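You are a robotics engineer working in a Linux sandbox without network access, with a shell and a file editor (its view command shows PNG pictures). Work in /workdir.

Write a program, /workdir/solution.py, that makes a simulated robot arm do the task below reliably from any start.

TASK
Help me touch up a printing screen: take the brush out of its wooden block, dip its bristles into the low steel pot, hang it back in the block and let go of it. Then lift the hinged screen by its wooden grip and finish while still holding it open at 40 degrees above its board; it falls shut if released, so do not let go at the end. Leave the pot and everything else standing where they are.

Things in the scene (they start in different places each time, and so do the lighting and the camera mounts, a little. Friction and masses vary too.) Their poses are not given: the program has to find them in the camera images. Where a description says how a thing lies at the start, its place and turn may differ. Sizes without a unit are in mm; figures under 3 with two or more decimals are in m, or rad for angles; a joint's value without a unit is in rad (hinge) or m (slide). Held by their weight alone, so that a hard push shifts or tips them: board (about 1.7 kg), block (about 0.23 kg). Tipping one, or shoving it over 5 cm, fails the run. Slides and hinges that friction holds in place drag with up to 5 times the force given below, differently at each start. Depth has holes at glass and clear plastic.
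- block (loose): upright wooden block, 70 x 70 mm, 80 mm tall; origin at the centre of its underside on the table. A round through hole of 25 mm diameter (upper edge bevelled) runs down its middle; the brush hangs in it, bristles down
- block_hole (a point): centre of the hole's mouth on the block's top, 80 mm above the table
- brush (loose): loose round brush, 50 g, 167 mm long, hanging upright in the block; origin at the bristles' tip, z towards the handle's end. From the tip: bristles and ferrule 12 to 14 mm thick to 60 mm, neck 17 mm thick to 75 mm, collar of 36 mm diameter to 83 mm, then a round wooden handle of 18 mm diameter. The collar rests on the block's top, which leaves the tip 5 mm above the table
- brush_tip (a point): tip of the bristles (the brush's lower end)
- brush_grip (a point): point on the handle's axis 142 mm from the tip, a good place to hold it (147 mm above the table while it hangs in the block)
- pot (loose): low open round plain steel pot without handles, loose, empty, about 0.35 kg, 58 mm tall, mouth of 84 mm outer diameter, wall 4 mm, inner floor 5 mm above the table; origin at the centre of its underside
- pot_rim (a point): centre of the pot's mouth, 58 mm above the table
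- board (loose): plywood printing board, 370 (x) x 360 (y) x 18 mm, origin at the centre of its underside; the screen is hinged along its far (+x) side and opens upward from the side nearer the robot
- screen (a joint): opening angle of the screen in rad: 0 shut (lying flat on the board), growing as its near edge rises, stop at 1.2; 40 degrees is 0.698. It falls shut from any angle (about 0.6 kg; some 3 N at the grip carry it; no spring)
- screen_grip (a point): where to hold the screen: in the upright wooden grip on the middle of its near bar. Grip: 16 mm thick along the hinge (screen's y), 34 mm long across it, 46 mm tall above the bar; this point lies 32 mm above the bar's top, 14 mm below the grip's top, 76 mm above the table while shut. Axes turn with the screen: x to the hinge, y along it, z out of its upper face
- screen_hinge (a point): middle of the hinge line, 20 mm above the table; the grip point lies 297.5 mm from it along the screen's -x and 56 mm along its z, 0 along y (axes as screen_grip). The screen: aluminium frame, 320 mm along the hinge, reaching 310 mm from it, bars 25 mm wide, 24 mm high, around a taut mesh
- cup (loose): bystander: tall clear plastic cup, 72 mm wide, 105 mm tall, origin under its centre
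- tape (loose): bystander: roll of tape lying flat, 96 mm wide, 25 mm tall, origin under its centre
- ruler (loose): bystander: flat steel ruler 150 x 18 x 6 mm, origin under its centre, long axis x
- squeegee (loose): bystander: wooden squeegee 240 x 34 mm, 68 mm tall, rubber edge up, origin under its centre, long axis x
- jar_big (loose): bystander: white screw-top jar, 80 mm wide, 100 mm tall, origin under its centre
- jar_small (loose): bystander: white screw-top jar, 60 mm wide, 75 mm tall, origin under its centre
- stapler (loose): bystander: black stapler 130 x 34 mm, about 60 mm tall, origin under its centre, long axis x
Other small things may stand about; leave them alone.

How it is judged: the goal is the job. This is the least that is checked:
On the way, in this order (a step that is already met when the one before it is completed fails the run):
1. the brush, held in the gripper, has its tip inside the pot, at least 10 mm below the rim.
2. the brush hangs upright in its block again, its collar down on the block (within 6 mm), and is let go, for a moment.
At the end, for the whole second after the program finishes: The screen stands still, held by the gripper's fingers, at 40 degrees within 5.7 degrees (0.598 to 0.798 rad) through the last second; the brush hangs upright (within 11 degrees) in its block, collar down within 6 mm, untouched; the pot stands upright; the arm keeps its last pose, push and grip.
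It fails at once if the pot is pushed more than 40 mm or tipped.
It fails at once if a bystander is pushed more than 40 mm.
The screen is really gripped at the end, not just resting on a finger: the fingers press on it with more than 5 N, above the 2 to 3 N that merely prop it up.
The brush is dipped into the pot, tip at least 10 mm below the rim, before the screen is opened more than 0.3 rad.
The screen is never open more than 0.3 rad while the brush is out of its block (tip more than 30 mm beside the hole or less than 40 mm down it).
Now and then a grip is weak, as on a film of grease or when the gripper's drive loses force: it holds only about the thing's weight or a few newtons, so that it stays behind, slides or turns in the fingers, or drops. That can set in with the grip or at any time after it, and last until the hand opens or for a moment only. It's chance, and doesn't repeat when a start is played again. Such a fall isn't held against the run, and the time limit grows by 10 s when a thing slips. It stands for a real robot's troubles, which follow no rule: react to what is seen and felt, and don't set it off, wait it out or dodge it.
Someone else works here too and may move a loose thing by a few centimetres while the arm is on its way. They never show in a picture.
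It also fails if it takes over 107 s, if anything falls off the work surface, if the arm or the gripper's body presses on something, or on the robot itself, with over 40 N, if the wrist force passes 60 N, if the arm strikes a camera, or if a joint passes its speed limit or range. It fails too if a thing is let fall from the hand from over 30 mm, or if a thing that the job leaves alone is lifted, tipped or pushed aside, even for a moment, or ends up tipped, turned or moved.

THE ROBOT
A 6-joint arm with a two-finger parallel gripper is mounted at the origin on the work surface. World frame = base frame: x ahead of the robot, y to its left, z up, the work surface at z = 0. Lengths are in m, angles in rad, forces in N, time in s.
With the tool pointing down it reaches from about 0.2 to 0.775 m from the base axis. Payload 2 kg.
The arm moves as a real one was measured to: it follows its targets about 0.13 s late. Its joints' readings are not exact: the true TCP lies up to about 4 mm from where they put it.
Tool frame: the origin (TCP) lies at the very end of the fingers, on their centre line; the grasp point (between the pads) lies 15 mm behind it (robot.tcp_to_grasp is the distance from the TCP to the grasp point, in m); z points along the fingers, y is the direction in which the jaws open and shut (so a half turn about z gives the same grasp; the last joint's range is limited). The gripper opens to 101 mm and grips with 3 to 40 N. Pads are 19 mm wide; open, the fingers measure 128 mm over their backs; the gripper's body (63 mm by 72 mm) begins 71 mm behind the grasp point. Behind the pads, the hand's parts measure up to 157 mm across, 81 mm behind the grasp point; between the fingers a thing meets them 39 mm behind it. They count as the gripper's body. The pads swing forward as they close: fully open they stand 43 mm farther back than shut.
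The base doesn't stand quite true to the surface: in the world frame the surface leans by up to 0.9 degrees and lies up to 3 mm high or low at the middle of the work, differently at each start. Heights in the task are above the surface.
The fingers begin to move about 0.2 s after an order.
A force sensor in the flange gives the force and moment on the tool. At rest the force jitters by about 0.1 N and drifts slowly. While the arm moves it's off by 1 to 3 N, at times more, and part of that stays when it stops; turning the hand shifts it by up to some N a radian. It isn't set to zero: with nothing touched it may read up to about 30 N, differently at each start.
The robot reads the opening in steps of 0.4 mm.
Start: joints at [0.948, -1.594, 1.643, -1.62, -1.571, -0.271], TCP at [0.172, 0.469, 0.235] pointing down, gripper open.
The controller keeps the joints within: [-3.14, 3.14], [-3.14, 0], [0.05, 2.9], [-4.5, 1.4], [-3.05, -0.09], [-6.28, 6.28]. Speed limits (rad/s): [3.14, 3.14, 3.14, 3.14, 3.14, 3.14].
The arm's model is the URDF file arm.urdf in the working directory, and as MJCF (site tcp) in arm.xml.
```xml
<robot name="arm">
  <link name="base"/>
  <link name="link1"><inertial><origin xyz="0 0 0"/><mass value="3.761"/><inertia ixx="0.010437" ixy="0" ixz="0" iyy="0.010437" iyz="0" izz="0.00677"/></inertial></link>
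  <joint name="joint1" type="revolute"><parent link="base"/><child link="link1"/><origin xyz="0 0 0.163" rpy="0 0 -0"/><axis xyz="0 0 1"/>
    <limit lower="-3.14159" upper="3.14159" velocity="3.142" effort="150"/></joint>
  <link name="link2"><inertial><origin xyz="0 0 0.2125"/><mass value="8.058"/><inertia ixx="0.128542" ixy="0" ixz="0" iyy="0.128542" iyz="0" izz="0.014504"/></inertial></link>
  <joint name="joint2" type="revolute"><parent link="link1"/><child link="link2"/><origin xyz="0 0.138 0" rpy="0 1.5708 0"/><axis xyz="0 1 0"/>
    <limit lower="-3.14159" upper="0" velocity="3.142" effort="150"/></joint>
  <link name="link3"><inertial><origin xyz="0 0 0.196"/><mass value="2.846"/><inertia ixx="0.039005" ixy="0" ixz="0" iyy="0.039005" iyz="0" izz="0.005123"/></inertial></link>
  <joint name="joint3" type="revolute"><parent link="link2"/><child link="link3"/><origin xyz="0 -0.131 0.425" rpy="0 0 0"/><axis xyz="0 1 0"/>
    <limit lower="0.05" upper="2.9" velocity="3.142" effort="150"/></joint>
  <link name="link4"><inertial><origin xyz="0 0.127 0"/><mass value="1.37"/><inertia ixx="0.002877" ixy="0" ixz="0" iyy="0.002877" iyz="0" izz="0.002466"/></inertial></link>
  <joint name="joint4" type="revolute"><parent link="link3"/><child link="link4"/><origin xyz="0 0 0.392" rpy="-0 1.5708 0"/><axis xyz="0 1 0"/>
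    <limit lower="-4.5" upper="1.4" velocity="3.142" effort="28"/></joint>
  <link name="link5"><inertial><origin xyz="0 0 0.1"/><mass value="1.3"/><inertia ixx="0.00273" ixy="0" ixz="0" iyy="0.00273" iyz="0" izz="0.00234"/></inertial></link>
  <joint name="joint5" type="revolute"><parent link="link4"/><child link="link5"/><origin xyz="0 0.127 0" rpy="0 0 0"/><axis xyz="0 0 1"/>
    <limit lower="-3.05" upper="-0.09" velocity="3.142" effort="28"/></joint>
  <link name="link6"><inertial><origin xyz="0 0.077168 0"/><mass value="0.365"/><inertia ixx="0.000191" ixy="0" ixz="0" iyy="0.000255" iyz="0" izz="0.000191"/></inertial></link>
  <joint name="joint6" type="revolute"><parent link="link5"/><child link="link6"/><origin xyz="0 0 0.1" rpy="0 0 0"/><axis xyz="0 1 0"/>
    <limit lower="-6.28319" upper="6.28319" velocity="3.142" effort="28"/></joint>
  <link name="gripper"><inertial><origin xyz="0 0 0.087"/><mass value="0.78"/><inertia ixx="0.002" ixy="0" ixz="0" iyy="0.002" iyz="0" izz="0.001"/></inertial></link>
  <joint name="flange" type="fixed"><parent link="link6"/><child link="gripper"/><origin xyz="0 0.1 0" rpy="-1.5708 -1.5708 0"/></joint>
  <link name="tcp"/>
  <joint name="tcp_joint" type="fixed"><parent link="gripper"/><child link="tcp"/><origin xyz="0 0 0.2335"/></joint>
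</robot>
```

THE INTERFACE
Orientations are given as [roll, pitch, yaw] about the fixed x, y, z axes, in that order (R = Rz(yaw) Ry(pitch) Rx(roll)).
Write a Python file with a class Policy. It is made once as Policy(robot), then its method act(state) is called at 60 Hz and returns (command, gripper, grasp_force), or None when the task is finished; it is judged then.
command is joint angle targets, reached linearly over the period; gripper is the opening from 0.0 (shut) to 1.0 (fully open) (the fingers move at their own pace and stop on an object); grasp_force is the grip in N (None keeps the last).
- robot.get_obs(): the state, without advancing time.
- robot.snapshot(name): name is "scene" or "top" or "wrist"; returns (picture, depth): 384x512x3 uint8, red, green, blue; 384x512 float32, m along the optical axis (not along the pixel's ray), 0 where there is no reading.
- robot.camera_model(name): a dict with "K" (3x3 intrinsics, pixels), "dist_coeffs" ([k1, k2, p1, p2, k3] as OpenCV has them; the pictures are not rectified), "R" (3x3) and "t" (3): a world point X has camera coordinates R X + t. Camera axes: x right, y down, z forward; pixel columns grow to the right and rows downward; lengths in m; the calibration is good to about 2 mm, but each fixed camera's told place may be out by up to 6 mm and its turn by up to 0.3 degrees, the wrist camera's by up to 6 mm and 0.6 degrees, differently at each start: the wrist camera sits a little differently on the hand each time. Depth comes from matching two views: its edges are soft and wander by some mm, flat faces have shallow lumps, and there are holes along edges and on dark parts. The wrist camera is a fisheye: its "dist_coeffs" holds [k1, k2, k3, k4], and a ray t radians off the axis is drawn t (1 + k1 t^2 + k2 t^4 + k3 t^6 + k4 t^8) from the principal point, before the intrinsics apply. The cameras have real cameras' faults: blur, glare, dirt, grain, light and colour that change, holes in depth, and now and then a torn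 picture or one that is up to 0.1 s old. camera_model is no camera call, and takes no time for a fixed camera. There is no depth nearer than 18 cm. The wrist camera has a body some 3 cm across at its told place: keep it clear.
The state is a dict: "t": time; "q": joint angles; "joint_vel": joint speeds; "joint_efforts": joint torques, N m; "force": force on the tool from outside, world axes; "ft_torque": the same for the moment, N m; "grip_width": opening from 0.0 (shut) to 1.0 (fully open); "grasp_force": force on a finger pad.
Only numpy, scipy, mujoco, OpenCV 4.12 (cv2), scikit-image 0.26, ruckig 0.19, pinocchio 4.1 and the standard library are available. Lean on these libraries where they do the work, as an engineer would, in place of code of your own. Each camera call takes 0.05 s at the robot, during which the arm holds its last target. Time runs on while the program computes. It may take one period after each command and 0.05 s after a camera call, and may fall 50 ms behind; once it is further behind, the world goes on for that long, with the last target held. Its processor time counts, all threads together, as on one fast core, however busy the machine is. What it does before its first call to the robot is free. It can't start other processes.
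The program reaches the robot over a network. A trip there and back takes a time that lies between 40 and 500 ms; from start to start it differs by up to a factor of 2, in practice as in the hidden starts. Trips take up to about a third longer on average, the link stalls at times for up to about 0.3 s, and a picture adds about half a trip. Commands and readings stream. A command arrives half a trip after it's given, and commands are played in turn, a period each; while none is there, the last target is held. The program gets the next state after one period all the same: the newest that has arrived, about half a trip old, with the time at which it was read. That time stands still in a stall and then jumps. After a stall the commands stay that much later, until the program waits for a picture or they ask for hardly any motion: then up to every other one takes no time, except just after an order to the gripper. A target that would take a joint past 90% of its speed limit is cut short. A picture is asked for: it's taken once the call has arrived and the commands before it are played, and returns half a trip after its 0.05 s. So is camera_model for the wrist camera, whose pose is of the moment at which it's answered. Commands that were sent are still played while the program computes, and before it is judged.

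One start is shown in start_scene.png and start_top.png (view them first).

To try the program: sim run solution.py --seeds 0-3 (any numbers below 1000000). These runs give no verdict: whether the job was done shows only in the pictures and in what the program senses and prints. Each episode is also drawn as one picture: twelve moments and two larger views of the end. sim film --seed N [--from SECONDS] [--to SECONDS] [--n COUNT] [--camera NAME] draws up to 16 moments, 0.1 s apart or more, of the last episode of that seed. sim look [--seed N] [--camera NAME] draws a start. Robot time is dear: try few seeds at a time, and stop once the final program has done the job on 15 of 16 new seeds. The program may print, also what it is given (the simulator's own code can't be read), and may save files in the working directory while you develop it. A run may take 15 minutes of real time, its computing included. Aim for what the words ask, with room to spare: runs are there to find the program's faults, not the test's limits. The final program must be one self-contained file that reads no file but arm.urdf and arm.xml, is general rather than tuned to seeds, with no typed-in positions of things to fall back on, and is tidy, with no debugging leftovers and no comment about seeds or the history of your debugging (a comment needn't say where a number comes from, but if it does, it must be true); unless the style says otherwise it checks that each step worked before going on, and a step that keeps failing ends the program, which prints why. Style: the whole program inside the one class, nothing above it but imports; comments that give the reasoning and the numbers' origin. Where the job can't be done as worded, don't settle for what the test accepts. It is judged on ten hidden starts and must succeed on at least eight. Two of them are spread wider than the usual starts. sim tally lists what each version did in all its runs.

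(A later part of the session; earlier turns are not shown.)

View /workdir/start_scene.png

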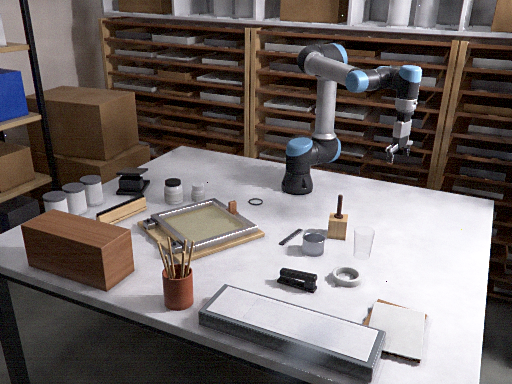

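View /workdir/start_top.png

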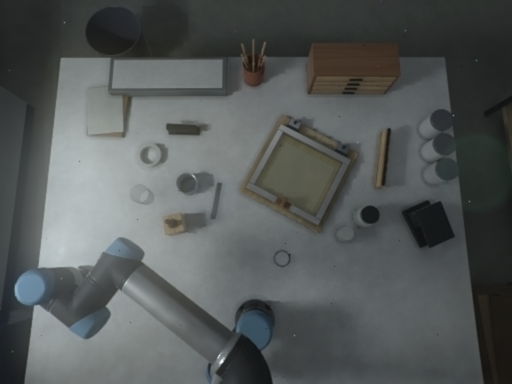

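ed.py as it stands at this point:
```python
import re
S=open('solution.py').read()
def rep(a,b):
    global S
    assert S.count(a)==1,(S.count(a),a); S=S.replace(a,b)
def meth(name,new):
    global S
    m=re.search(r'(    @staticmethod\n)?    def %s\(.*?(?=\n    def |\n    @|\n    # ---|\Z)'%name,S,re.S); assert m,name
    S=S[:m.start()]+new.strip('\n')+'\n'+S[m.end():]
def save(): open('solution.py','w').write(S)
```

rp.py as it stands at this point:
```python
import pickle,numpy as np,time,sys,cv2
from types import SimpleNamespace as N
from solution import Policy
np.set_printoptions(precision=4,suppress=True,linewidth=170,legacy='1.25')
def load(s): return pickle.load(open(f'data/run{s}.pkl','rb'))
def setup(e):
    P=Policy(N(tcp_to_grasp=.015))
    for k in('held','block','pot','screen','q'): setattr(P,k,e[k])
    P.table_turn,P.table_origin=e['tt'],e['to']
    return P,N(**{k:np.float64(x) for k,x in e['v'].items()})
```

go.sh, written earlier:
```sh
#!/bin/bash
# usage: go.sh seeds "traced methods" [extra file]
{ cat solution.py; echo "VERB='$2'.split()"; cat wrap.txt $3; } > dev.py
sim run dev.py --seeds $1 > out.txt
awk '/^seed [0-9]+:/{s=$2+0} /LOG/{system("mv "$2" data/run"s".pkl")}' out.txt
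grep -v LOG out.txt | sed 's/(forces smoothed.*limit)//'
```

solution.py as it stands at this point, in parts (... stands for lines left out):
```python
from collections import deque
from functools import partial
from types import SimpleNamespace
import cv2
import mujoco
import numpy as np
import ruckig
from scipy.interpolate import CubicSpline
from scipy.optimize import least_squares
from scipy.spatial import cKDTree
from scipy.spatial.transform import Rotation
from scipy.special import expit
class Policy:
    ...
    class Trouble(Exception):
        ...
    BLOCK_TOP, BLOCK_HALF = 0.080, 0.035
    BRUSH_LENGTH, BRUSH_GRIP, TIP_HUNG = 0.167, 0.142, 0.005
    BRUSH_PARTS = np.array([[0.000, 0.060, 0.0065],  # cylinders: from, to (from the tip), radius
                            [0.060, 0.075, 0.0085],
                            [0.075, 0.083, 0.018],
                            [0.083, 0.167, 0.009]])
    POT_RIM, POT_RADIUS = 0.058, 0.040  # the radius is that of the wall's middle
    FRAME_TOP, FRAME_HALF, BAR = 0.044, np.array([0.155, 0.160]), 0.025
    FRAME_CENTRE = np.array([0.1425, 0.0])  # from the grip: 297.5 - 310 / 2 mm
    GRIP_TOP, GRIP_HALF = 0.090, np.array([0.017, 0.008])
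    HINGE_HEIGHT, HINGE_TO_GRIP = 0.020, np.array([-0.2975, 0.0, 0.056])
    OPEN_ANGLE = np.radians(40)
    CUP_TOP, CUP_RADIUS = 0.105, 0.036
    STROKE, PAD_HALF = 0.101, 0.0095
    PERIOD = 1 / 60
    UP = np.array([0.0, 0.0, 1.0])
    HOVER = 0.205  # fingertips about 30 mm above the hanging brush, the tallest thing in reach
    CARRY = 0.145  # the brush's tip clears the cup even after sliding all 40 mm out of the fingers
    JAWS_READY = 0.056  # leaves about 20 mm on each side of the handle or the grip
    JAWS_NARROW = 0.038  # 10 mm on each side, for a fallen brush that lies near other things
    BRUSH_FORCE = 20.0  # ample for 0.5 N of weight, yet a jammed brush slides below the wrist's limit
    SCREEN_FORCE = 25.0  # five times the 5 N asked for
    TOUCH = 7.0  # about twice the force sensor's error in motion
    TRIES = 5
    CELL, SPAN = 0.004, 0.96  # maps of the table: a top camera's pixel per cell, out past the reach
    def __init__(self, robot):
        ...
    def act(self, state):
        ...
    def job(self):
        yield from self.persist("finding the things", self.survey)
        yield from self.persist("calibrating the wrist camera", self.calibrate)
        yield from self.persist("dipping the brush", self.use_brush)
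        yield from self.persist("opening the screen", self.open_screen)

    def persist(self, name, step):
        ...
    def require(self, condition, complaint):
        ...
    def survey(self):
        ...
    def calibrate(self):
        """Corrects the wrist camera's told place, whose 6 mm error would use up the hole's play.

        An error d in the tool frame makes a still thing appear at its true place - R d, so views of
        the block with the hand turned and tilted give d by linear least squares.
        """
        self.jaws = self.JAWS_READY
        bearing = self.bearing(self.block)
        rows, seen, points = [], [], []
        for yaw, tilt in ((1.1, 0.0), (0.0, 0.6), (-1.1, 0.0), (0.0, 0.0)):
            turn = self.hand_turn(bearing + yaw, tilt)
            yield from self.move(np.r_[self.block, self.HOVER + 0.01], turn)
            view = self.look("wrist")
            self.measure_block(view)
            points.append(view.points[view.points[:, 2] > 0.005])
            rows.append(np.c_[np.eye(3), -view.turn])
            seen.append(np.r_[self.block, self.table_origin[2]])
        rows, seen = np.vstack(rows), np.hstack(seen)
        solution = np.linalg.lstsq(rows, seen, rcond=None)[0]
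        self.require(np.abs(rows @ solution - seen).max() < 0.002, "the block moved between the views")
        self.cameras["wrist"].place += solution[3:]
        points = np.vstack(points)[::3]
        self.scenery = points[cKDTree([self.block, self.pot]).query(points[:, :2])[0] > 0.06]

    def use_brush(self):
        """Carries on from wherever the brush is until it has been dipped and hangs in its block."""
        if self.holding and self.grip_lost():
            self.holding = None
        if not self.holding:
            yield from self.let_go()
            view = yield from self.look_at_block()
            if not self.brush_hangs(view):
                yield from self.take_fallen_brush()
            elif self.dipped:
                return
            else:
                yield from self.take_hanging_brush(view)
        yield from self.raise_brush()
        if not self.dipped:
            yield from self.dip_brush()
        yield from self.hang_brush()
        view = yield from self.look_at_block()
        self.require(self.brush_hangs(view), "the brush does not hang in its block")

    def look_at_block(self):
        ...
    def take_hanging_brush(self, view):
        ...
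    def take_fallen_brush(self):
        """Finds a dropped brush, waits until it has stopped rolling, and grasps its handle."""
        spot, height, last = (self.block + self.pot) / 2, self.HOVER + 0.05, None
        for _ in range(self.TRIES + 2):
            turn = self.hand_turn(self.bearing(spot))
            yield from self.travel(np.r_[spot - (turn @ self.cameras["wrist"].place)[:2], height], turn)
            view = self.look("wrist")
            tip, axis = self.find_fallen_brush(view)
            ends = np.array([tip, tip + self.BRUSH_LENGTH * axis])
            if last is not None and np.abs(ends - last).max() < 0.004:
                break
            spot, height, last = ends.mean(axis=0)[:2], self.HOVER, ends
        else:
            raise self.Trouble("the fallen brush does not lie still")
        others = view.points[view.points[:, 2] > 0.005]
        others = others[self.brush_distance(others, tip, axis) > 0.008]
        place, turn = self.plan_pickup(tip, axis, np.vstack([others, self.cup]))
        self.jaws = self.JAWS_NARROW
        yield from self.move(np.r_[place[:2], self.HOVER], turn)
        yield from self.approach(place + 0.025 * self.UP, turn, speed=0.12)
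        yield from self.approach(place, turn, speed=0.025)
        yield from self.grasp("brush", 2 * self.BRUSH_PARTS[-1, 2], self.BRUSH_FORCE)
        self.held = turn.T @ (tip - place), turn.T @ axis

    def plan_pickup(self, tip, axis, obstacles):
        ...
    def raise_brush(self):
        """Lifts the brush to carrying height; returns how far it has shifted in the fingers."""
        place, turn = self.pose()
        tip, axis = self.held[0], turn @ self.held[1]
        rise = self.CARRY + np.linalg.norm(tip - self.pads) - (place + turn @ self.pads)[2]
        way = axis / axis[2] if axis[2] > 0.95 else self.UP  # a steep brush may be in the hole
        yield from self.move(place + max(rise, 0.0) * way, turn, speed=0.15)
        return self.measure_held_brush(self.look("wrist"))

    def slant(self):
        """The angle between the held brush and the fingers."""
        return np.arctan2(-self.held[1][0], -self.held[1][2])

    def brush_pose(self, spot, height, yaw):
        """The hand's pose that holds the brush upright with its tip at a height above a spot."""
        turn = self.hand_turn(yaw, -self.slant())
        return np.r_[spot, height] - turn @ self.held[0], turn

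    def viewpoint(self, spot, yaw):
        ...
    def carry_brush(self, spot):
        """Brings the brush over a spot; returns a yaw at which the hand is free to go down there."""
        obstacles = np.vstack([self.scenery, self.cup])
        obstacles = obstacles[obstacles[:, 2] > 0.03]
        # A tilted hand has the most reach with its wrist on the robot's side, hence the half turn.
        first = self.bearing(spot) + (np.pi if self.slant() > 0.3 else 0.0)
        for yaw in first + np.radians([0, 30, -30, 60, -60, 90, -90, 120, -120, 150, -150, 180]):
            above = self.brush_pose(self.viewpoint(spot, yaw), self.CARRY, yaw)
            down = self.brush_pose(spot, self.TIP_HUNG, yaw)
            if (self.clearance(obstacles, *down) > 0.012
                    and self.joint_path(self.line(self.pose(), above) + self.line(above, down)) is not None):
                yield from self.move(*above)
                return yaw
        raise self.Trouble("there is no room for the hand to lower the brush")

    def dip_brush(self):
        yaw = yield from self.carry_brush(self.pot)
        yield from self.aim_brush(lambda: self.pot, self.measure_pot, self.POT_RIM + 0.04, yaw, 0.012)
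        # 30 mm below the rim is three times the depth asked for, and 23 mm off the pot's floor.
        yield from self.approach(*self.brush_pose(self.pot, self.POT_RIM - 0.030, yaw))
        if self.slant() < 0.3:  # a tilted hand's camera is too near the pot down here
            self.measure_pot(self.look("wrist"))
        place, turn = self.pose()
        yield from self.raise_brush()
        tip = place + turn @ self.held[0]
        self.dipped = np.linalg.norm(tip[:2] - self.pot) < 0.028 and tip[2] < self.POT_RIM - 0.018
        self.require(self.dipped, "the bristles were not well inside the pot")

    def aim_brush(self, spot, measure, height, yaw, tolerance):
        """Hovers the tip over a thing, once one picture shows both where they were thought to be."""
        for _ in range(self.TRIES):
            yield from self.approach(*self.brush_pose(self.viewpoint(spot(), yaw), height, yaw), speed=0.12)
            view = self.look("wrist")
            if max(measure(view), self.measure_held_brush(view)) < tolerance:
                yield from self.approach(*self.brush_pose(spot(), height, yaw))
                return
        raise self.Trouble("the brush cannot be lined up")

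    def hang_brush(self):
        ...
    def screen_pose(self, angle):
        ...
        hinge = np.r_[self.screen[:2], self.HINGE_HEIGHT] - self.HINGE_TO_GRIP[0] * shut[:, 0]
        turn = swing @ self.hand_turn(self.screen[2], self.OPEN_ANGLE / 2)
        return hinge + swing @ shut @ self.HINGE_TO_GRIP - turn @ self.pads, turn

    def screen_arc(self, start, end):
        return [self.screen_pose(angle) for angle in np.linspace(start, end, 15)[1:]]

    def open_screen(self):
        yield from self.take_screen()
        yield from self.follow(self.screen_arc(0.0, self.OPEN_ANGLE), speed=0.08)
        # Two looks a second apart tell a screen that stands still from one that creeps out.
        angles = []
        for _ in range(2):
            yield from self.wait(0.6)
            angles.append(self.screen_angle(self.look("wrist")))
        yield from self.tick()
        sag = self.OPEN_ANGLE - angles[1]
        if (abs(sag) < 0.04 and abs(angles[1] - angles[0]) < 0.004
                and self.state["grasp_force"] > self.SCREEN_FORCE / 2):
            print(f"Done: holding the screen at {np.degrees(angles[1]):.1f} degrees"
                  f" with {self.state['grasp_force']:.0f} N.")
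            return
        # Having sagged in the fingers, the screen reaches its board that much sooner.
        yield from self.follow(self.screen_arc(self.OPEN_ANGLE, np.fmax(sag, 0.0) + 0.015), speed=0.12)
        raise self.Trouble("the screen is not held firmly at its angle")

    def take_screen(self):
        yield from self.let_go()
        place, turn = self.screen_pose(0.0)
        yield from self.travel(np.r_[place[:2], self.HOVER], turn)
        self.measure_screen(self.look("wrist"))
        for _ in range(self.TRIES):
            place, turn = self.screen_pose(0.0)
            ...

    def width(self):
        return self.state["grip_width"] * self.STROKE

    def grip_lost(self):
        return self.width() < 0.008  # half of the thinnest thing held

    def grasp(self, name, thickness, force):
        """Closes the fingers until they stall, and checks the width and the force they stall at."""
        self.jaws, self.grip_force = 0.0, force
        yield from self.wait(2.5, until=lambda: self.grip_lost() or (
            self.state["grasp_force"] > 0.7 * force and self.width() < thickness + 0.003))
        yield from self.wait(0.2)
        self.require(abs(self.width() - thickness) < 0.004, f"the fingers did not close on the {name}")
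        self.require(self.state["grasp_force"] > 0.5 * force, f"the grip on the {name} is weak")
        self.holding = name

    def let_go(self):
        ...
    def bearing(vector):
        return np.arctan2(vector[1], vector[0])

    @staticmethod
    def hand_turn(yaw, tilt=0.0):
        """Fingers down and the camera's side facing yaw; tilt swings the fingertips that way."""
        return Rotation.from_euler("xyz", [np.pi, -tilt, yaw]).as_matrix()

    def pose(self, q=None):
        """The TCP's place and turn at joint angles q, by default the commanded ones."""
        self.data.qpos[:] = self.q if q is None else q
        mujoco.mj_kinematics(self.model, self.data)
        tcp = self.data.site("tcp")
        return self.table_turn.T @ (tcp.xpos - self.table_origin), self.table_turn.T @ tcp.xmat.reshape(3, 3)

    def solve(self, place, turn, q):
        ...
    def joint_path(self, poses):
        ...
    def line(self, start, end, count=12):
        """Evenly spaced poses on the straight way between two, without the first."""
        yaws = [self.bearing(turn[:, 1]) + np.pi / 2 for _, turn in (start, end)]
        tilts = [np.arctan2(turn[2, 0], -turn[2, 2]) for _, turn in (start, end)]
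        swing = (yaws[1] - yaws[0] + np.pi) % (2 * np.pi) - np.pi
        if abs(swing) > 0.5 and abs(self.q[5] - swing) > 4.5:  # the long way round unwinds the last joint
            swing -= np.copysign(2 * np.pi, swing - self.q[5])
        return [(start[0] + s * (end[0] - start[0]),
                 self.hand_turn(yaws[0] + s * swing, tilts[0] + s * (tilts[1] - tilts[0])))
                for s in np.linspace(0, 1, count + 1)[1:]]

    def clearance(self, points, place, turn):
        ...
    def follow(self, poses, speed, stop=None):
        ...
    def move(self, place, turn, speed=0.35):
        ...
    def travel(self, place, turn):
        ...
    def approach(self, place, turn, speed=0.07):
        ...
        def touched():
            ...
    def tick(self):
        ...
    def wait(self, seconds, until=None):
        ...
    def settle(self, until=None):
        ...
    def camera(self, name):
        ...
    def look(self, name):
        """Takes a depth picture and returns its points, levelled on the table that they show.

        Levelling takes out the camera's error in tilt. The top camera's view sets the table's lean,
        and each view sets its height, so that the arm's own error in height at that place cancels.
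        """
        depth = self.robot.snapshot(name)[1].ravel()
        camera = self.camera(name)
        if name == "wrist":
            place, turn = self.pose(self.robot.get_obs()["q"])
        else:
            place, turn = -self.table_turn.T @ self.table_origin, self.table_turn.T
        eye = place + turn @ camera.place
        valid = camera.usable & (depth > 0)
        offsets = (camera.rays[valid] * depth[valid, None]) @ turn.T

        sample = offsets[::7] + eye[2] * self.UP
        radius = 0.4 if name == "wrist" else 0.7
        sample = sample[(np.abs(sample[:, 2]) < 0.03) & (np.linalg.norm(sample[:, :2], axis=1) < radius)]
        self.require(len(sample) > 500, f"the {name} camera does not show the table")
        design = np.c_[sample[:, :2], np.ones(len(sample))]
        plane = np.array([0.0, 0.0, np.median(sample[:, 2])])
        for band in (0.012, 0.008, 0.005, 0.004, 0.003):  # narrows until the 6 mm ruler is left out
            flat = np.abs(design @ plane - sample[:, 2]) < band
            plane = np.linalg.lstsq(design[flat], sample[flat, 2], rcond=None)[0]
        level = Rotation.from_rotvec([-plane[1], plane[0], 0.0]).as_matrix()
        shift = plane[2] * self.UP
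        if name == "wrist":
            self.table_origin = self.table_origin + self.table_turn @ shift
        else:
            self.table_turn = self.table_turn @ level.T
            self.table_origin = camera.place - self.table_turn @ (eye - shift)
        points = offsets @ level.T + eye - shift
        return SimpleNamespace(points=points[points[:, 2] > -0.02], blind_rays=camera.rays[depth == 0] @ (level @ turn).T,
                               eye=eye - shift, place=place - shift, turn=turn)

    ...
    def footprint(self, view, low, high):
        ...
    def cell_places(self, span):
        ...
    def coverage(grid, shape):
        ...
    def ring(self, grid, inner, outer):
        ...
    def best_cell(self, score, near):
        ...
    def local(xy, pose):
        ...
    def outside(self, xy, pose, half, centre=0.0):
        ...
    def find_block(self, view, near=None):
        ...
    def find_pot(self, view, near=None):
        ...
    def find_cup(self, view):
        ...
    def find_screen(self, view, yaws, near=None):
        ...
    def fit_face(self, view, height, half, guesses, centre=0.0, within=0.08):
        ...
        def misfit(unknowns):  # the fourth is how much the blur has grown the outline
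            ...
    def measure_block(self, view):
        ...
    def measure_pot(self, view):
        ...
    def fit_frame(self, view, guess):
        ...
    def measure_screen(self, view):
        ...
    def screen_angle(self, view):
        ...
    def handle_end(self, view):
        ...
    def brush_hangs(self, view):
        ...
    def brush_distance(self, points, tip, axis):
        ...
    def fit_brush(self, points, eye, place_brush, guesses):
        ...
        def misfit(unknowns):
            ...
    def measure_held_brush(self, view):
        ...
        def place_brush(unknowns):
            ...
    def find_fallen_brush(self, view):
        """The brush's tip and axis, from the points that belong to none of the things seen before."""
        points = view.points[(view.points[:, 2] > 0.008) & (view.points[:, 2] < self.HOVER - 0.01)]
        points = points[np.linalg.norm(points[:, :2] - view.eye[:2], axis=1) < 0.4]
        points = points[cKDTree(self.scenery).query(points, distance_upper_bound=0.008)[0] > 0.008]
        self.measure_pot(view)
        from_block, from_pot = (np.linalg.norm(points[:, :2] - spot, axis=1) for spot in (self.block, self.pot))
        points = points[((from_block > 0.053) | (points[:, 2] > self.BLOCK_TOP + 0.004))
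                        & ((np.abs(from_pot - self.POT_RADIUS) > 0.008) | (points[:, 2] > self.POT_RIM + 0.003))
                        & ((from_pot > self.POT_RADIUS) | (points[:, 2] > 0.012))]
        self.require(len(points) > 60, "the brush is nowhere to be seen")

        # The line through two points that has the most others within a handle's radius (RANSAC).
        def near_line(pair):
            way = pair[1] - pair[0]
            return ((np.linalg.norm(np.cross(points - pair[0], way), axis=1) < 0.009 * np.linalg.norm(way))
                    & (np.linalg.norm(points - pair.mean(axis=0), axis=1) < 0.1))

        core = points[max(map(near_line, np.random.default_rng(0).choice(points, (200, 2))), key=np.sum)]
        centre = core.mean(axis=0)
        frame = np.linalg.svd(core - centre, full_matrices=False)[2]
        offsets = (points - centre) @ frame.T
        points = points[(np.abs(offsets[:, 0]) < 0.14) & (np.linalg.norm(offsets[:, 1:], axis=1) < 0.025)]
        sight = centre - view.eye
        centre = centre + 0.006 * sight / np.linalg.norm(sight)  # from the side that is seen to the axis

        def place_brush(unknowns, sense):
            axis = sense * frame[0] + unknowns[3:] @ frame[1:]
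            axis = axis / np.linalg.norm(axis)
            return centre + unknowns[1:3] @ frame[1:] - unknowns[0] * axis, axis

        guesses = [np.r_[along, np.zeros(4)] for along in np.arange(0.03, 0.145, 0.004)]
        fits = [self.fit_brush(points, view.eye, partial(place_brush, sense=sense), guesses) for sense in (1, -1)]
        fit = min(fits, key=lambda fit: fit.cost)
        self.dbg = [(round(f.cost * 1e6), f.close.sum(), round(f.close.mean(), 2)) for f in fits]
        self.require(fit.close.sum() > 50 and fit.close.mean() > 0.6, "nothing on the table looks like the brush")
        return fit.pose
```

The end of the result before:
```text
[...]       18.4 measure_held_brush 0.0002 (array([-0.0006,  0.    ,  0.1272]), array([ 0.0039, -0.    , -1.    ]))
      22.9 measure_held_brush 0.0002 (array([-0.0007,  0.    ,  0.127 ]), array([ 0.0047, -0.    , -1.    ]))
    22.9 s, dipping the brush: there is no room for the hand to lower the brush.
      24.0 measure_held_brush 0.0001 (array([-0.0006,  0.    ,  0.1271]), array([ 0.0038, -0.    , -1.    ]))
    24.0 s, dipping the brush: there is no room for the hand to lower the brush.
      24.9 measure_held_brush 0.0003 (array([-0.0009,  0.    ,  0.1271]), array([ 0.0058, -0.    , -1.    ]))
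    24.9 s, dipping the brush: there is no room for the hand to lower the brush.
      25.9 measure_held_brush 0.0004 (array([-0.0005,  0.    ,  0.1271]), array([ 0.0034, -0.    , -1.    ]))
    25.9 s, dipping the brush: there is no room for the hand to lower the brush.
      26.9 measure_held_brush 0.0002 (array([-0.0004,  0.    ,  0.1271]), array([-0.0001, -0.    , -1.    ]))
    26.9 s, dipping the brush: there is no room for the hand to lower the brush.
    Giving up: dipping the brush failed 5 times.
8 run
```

```bash
cd /workdir; cat > e3.py <<'E'
from ed import *
rep("""        return SimpleNamespace(points=points[points[:, 2] > -0.02], blind_rays=camera.rays[depth == 0] @ (level @ turn).T,
                               eye=eye - shift, place=place - shift, turn=turn)
""","""        # Things on the table: without the fingers, and without the points in mid-air at depth edges.
        jump = cv2.morphologyEx(image, cv2.MORPH_GRADIENT, np.ones((3, 3))).ravel()[valid]
        things = points[(points[:, 2] > 0.005) & (jump < 0.03)]
        return SimpleNamespace(points=points[points[:, 2] > -0.02],
                               things=things[np.linalg.norm(things - place, axis=1) > 0.07],
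                               blind_rays=camera.rays[depth == 0] @ (level @ turn).T,
                               eye=eye - shift, place=place - shift, turn=turn)
""")
rep("        depth = self.robot.snapshot(name)[1].ravel()\n        camera = self.camera(name)\n","        image = self.robot.snapshot(name)[1]\n        depth, camera = image.ravel(), self.camera(name)\n")
rep("points.append(view.points[view.points[:, 2] > 0.005])","points.append(view.things)")
rep("""        others = view.points[view.points[:, 2] > 0.005]
        others = others[self.brush_distance(others, tip, axis) > 0.008]
""","""        others = view.things[self.brush_distance(view.things, tip, axis) > 0.008]
""")
rep("points = view.points[(view.points[:, 2] > 0.008) & (view.points[:, 2] < self.HOVER - 0.01)]","points = view.things[view.things[:, 2] > 0.008]  # above the ruler")
rep("""            if (self.clearance(obstacles, *down) > 0.012
""","""            # An upright hand stays above everything around; only a tilted one can come near.
            if ((abs(self.slant()) < 0.3 or self.clearance(obstacles, *down) > 0.012)
""")
save()
E
python e3.py; python - <<'E'
from rp import *
d=pickle.load(open('data/s0.pkl','rb'))
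for s in (4,5,7,9):
    L,T=load(s);P,_=setup(L[0]);P.robot=N(camera_model=lambda n:d[n][1],get_obs=lambda:d['st']);P.camera('wrist');A=[];B=[]
    for e in L[1:5]:
        P.robot=N(snapshot=lambda n:(0,e['dep']),get_obs=lambda:e);v=P.look('wrist');A.append(v.things);B.append(v.points)
    b=L[-1]['block']
    for X in(B,A):
        X=np.vstack(X);r=np.linalg.norm(X[:,:2]-b,axis=1);print(s,((r>.06)&(r<.15)&(X[:,2]>.08)).sum(),end='; ')
L,T=load(5);print();print(np.round(T[(T[:,0]>14.3)&(T[:,0]<16.3)][::5,:6],2))
E
cat > inj.txt <<'E'
# development only: drop the brush once, at a point of the carry that depends on the scene
def inject(s,out):
    if s.inj==0 and s.holding=='brush' and s.held is not None:
        if not hasattr(s,'fr'): s.fr=[.45,.6,2,.3][int(s.L[0]['dep'].sum())%4]
        p=s.pose()[0]
        if (s.fr<1 and np.linalg.norm(p[:2]-s.block)>s.fr*np.linalg.norm(s.pot-s.block)) or (np.linalg.norm(p[:2]-s.pot)<.02 and p[2]<.2):
            s.inj=1; print('DROP',s.fr,s.state['t'])
    if 0<s.inj<14:
        s.inj+=1; return out[0],.26,out[2]
    return out
Policy.inject=inject
_pp=_Base.plan_pickup
def pp(s,*a):
    s.L[-1]['plan']=a; s.L[-1]['scenery']=s.scenery; r=_pp(s,*a); print('  plan',r[0],'lean',np.degrees(np.arccos(-r[1][2,2])).round()); return r
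Policy.plan_pickup=pp
E
```

```text
4 93; 4 0; 5 84; 5 0; 7 120; 7 0; 9 84; 9 0; 
[[14.32  3.67 -6.99 -0.77 56.11  0.  ]
 [14.41  3.87 -6.71 -0.71 56.11  0.  ]
 [14.48  3.74 -6.97 -0.94 56.11  0.  ]
 [14.56  3.81 -6.77 -0.71 56.11  0.  ]
 [14.66  3.82 -6.77 -1.   45.84  0.  ]
 [14.72  3.88 -7.05 -1.03 38.14  0.  ]
 [14.8   3.79 -6.86 -0.98 27.5   0.  ]
 [14.91  3.67 -6.42 -0.24 17.24 17.34]
 [14.97  3.61 -6.77  0.1  17.24 17.37]
 [15.05  3.54 -7.02  0.09 17.24 17.37]
 [15.13  3.53 -7.04 -0.79 17.97  3.38]
 [15.23  3.46 -6.79 -0.87 17.97  2.62]
 [15.26  3.21 -6.96 -0.94 17.97  2.61]
 [15.4   3.42 -6.95 -0.89 17.97  2.59]
 [15.42  3.6  -6.94 -1.07 17.97  2.59]
 [15.56  3.27 -6.64 -0.96 17.97  2.59]
 [15.66  3.68 -7.3  -1.86 17.97  2.58]
 [15.73  3.43 -6.65 -3.   17.97  2.57]
 [15.82  3.94 -7.57 -2.85 17.97  2.57]
 [15.9   2.34 -7.87 -2.86 17.97  2.31]
 [15.99  3.06 -7.41 -2.37 17.6   2.36]
 [16.04  3.31 -6.48 -1.86 16.87  0.  ]
 [16.16  3.83 -7.69 -2.4   0.    0.  ]
 [16.24  4.24 -7.64 -2.98 -0.    0.  ]]
```

```bash
cd /workdir; cat > e4.py <<'E'
from ed import *
rep("""        yield from self.raise_brush()
        if not self.dipped:
            yield from self.dip_brush()
""","""        shift = yield from self.raise_brush()
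        # A brush that slides or is weakly held goes straight back, to be gripped afresh.
        if not self.dipped and not self.grip_weak() and (shift < 0.008 or self.tilted()):
            yield from self.dip_brush()
""")
rep("""        self.require(self.brush_hangs(view), "the brush does not hang in its block")
""","""        self.require(self.brush_hangs(view), "the brush does not hang in its block")
        self.require(self.dipped, "the grip was too weak to carry the brush to the pot")
""")
rep("""        yield from self.move(place + max(rise, 0.0) * way, turn, speed=0.15)
""","""        start = place + turn @ tip

        def weak_in_hole():
            return (self.grip_weak() and np.linalg.norm(start[:2] - self.block) < 0.012
                    and (self.pose()[0] + turn @ tip)[2] < self.BLOCK_TOP)

        if (yield from self.follow(self.line((place, turn), (place + max(rise, 0.0) * way, turn)), 0.15, weak_in_hole)):
            yield from self.approach(place, turn)
            yield from self.let_go()
            raise self.Trouble("the grip on the brush went weak")
        yield from self.settle()
""")
rep("    def brush_pose(",'''    def tilted(self):
        """Whether the hand has to lean markedly to hold the brush upright."""
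        return self.slant() > 0.3

    def brush_pose(''')
rep("(np.pi if self.slant() > 0.3 else 0.0)","(np.pi if self.tilted() else 0.0)")
rep("abs(self.slant()) < 0.3 or","not self.tilted() or")
rep("if self.slant() < 0.3:","if not self.tilted():")
rep("    def grasp(",'''    def grip_weak(self):
        return self.state["grasp_force"] < self.grip_force / 2

    def grasp(''')
rep('self.state["grasp_force"] > 0.5 * force,','not self.grip_weak(),')
meth('open_screen','''
    def open_screen(self):
        yield from self.take_screen()
        weak = yield from self.follow(self.screen_arc(0.0, self.OPEN_ANGLE), 0.08, self.grip_weak)
        yield from self.settle()
        angle = self.screen_angle(self.look("wrist"))
        if not weak:
            # A second look tells a screen that stands still from one that creeps out of the pads.
            yield from self.wait(0.6)
            before, angle = angle, self.screen_angle(self.look("wrist"))
            yield from self.tick()
            if abs(angle - self.OPEN_ANGLE) < 0.04 and abs(angle - before) < 0.004 and not self.grip_weak():
                print(f"Done: holding the screen at {np.degrees(angle):.1f} degrees"
                      f" with {self.state['grasp_force']:.0f} N.")
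                return
        # Set it down for a fresh grip. If it has sagged in the pads, it lands that much sooner.
        lifted = self.OPEN_ANGLE / 2 - self.hand_angles(self.pose()[1])[1]
        landing = min(np.fmax(lifted - angle, 0.0) + 0.015, lifted)
        yield from self.follow(self.screen_arc(lifted, landing), 0.1)
        raise self.Trouble("the screen was not held firmly at its angle")
''')
rep("    def pose(self",'''    def hand_angles(self, turn):
        """The yaw and tilt that hand_turn would take to give this turn."""
        return self.bearing(turn[:, 1]) + np.pi / 2, np.arctan2(turn[2, 0], -turn[2, 2])

    def pose(self''')
rep("""        yaws = [self.bearing(turn[:, 1]) + np.pi / 2 for _, turn in (start, end)]
        tilts = [np.arctan2(turn[2, 0], -turn[2, 2]) for _, turn in (start, end)]
""","""        yaws, tilts = zip(self.hand_angles(start[1]), self.hand_angles(end[1]))
""")
save()
E
python e4.py; ./go.sh 7-10 "measure_held_brush" inj.txt | cut -c1-220 | grep -v drawn
```

```text
seed 7: stopped at 42.93 s: the program stopped with an error, or used up its computing time (42.93 s, 2.45 s of it while the program computed)
  peaks : {'wrist_N': 1.78, 'joint_speed': 0.5}
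  printed:
    Traceback (most recent call last):
      File "/workdir/dev.py", line 870, in act
    OSError: [Errno 27] File too large
      15.9 measure_held_brush 0.0016 (array([-0.0015,  0.    ,  0.1276]), array([ 0.0078, -0.    , -1.    ]))
    DROP 0.3 16.8333
    17.7 s, dipping the brush: the brush slipped out of the fingers.
      22.4 find_fallen_brush (array([0.3606, 0.2661, 0.1202]), array([-0.1544,  0.744 , -0.6501])) [(138, 410, 0.99), (99, 411, 0.99)]
      24.0 find_fallen_brush (array([0.36  , 0.2675, 0.1202]), array([-0.1444,  0.7436, -0.6528])) [(131, 471, 0.98), (112, 478, 1.0)]
    24.0 s, dipping the brush: the fallen brush cannot be reached without touching something else.
      28.5 find_fallen_brush (array([0.3607, 0.2662, 0.1198]), array([-0.1556,  0.7465, -0.647 ])) [(99, 332, 0.98), (90, 334, 0.99)]
      30.2 find_fallen_brush (array([0.36  , 0.2677, 0.1204]), array([-0.1458,  0.7432, -0.653 ])) [(138, 487, 0.99), (132, 491, 0.99)]
    30.2 s, dipping the brush: the fallen brush cannot be reached without touching something else.
      34.5 find_fallen_brush (array([0.3598, 0.2661, 0.12  ]), array([-0.1481,  0.7438, -0.6518])) [(99, 334, 0.99), (84, 335, 0.99)]
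      36.1 find_fallen_brush (array([0.3597, 0.2678, 0.1203]), array([-0.144 ,  0.7429, -0.6538])) [(157, 552, 0.99), (137, 554, 0.99)]
    36.1 s, dipping the brush: the fallen brush cannot be reached without touching something else.
      40.4 find_fallen_brush (array([0.3612, 0.2664, 0.1198]), array([-0.1594,  0.7436, -0.6493])) [(97, 304, 0.99), (76, 305, 1.0)]
      42.0 find_fallen_brush (array([0.361 , 0.2677, 0.1201]), array([-0.1576,  0.7431, -0.6504])) [(148, 448, 0.98), (109, 452, 0.99)]
    42.0 s, dipping the brush: the fallen brush cannot be reached without touching something else.
    Giving up: dipping the brush failed 5 times.
seed 8: stopped at 22.44 s: the force at the wrist passed 60 N (22.44 s, 1.13 s of it while the program computed)
  peaks : {'wrist_N': 62.48, 'joint_speed': 0.5}
  printed:
      17.1 measure_held_brush 0.0004 (array([0.0002, 0.    , 0.1274]), array([-0.002, -0.   , -1.   ]))
      19.9 measure_held_brush 0.0006 (array([-0.0004,  0.    ,  0.1272]), array([ 0.002, -0.   , -1.   ]))
    DROP 2 21.4583
seed 9: stopped at 79.89 s: the program stopped with an error, or used up its computing time (79.89 s, 1.97 s of it while the program computed)
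  peaks : {'wrist_N': 16.05, 'joint_speed': 0.5}
  printed:
    Traceback (most recent call last):
      File "/workdir/dev.py", line 870, in act
    OSError: [Errno 27] File too large
      15.1 measure_held_brush 0.0015 (array([-0.0013,  0.    ,  0.1276]), array([ 0.0021, -0.    , -1.    ]))
    DROP 0.6 16.075
    16.9 s, dipping the brush: the brush slipped out of the fingers.
      21.1 find_fallen_brush (array([0.4796, 0.2138, 0.0818]), array([-0.135 , -0.8875, -0.4405])) [(59, 240, 1.0), (309, 173, 0.72)]
      22.9 find_fallen_brush (array([0.478 , 0.2136, 0.0817]), array([-0.1348, -0.8853, -0.4451])) [(154, 551, 0.99), (208, 541, 0.97)]
      plan [0.4648 0.1267 0.0221] lean 45.0
      31.5 measure_held_brush 0.0 (array([ 0.1043, -0.    ,  0.02  ]), array([-0.9479,  0.    , -0.3184]))
      37.6 measure_held_brush 0.0 (array([ 0.1043, -0.    ,  0.02  ]), array([-0.9479,  0.    , -0.3184]))
      42.7 measure_held_brush 0.0 (array([ 0.1043, -0.    ,  0.02  ]), array([-0.9479,  0.    , -0.3184]))
      46.7 measure_held_brush 0.0 (array([ 0.1043, -0.    ,  0.02  ]), array([-0.9479,  0.    , -0.3184]))
      47.7 measure_held_brush 0.0 (array([ 0.1043, -0.    ,  0.02  ]), array([-0.9479,  0.    , -0.3184]))
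    52.7 s, dipping the brush: something is in the way.
      54.2 measure_held_brush 0.0 (array([ 0.1043, -0.    ,  0.02  ]), array([-0.9479,  0.    , -0.3184]))
      56.4 measure_held_brush 0.0 (array([ 0.1043, -0.    ,  0.02  ]), array([-0.9479,  0.    , -0.3184]))
    61.4 s, dipping the brush: something is in the way.
      62.9 measure_held_brush 0.0 (array([ 0.1043, -0.    ,  0.02  ]), array([-0.9479,  0.    , -0.3184]))
      65.1 measure_held_brush 0.0 (array([ 0.1043, -0.    ,  0.02  ]), array([-0.9479,  0.    , -0.3184]))
    70.0 s, dipping the brush: something is in the way.
      71.6 measure_held_brush 0.0 (array([ 0.1043, -0.    ,  0.02  ]), array([-0.9479,  0.    , -0.3184]))
      73.8 measure_held_brush 0.0 (array([ 0.1043, -0.    ,  0.02  ]), array([-0.9479,  0.    , -0.3184]))
    79.5 s, dipping the brush: something is in the way.
    Giving up: dipping the brush failed 5 times.
seed 10: stopped at 42.09 s: the program stopped with an error, or used up its computing time (42.09 s, 2.68 s of it while the program computed)
  peaks : {'wrist_N': 2.24, 'joint_speed': 0.5}
  printed:
    Traceback (most recent call last):
      File "/workdir/dev.py", line 870, in act
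    OSError: [Errno 27] File too large
      14.9 measure_held_brush 0.0015 (array([-0.0015,  0.    ,  0.1271]), array([ 0.0054, -0.    , -1.    ]))
    DROP 0.45 15.825
    16.6 s, dipping the brush: the brush slipped out of the fingers.
      21.2 find_fallen_brush (array([0.53  , 0.2471, 0.0657]), array([-0.7896, -0.6135,  0.008 ])) [(124, 516, 1.0), (155, 514, 0.99)]
      22.8 find_fallen_brush (array([0.5306, 0.2477, 0.0659]), array([-0.7934, -0.6086,  0.0068])) [(196, 732, 1.0), (285, 727, 0.99)]
    22.8 s, dipping the brush: the fallen brush cannot be reached without touching something else.
      27.4 find_fallen_brush (array([0.5292, 0.2474, 0.066 ]), array([-0.7864, -0.6176,  0.0046])) [(114, 418, 1.0), (132, 416, 0.99)]
      29.0 find_fallen_brush (array([0.5301, 0.2481, 0.0656]), array([-0.79  , -0.613 ,  0.0099])) [(132, 568, 1.0), (199, 567, 1.0)]
    29.0 s, dipping the brush: the fallen brush cannot be reached without touching something else.
      33.6 find_fallen_brush (array([0.5308, 0.246 , 0.0662]), array([-0.7971, -0.6038,  0.0027])) [(112, 369, 0.99), (112, 369, 0.99)]
      35.1 find_fallen_brush (array([0.5299, 0.2469, 0.0659]), array([-0.7939, -0.608 ,  0.0063])) [(169, 659, 0.99), (239, 658, 0.99)]
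    35.1 s, dipping the brush: the fallen brush cannot be reached without touching something else.
      39.6 find_fallen_brush (array([0.5301, 0.247 , 0.0661]), array([-0.7901, -0.613 ,  0.0043])) [(114, 442, 0.99), (124, 443, 1.0)]
      41.2 find_fallen_brush (array([0.5302, 0.2471, 0.0658]), array([-0.7945, -0.6073,  0.008 ])) [(150, 592, 1.0), (202, 590, 0.99)]
    41.2 s, dipping the brush: the fallen brush cannot be reached without touching something else.
    Giving up: dipping the brush failed 5 times.
4 run
sh: -c: line 1: syntax error near unexpected token `('
sh: -c: line 1: `mv f='data/r_%d.pkl'%(time.time_ns()//1000%10**10); data/run7.pkl'
sh: -c: line 1: syntax error near unexpected token `('
sh: -c: line 1: `mv f='data/r_%d.pkl'%(time.time_ns()//1000%10**10); data/run9.pkl'
sh: -c: line 1: syntax error near unexpected token `('
sh: -c: line 1: `mv f='data/r_%d.pkl'%(time.time_ns()//1000%10**10); data/run10.pkl'
```

```bash
cd /workdir; ls -la data | head -30; rm -f data/r_*; grep drawn out.txt; python - <<'E'
import cv2,re,numpy as np
F=re.findall(r'/workdir/pics/\S+',open('out.txt').read())
cv2.imwrite('m.png',np.vstack([np.hstack([cv2.resize(cv2.imread(f)[780:980,170:430],None,fx=3,fy=3) for f in F[i:i+2]]) for i in(0,2)]))
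E
sim film --seed 8 --from 21.3 --to 22.44 --n 8 --camera wrist; sim film --seed 9 --from 20 --to 53 --n 16 --camera wrist
```

View /workdir/m.png

```text
total 710840
drwxr-xr-x 2 agent agent     4096 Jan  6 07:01 .
drwxr-xr-x 4 agent agent     4096 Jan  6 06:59 ..
-rw-r--r-- 1 agent agent 47990712 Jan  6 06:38 run0.pkl
-rw-r--r-- 1 agent agent 49810862 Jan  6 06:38 run1.pkl
-rw-r--r-- 1 agent agent 67108864 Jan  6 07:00 run10.pkl
-rw-r--r-- 1 agent agent 48482961 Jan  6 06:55 run11.pkl
-rw-r--r-- 1 agent agent 50437809 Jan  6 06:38 run2.pkl
-rw-r--r-- 1 agent agent 47789580 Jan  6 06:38 run3.pkl
-rw-r--r-- 1 agent agent 48542746 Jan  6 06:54 run4.pkl
-rw-r--r-- 1 agent agent 52446471 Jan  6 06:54 run5.pkl
-rw-r--r-- 1 agent agent 59058764 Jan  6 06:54 run6.pkl
-rw-r--r-- 1 agent agent 67108864 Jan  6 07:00 run7.pkl
-rw-r--r-- 1 agent agent 48985943 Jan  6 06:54 run8.pkl
-rw-r--r-- 1 agent agent 67108864 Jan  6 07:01 run9.pkl
-rw-r--r-- 1 agent agent  5507136 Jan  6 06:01 s0.pkl
-rw-r--r-- 1 agent agent  5507136 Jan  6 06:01 s1.pkl
-rw-r--r-- 1 agent agent  5507136 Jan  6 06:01 s2.pkl
-rw-r--r-- 1 agent agent  5507136 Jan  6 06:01 s3.pkl
-rw-r--r-- 1 agent agent  5507136 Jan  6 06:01 s4.pkl
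-rw-r--r-- 1 agent agent  5507136 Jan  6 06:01 s5.pkl
-rw-r--r-- 1 agent agent  5507136 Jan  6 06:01 s6.pkl
-rw-r--r-- 1 agent agent  5507136 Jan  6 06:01 s7.pkl
-rw-r--r-- 1 agent agent  9640830 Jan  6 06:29 w_1799216957929911279.pkl
-rw-r--r-- 1 agent agent  9640830 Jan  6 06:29 w_1799216959065603178.pkl
-rw-r--r-- 1 agent agent  9640830 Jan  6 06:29 w_1799216960452498887.pkl
seed 7 drawn, picture: /workdir/pics/film_27_7.png
seed 8 drawn, picture: /workdir/pics/film_27_8.png
seed 9 drawn, picture: /workdir/pics/film_27_9.png
seed 10 drawn, picture: /workdir/pics/film_27_10.png
picture: /workdir/pics/part_0_8.png
picture: /workdir/pics/part_1_9.png
```

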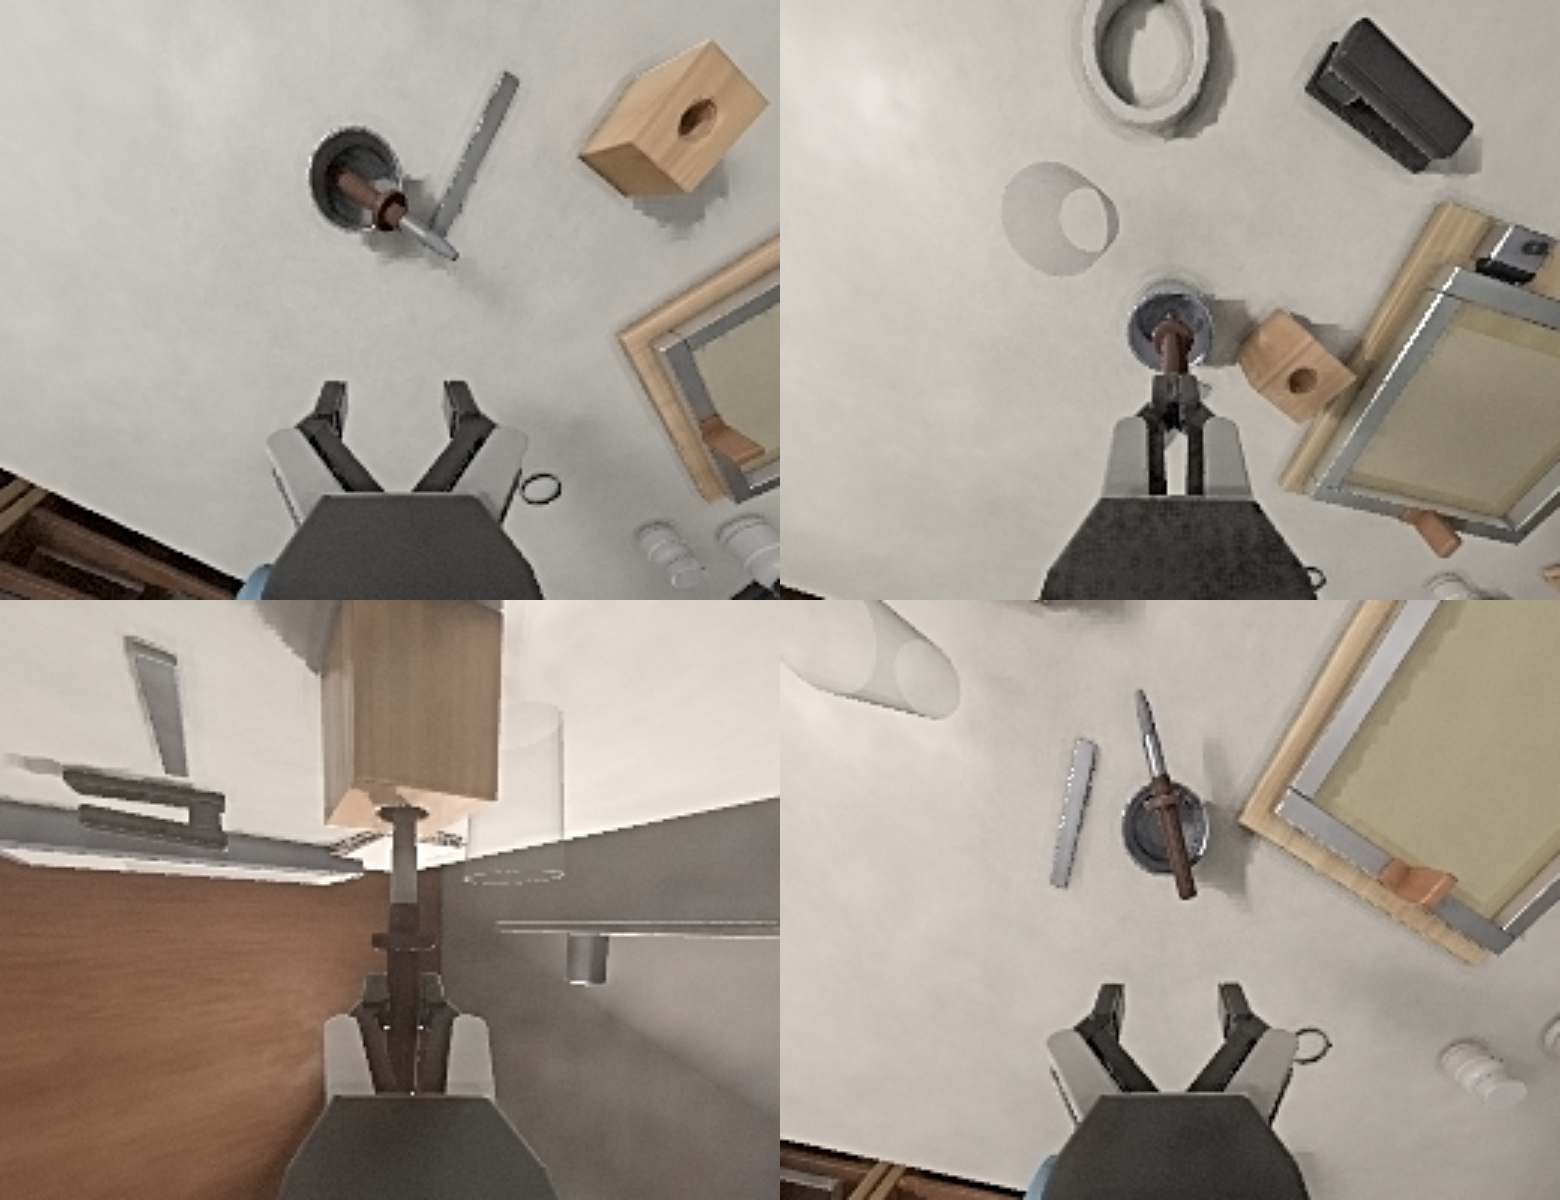

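View /workdir/pics/part_1_9.png

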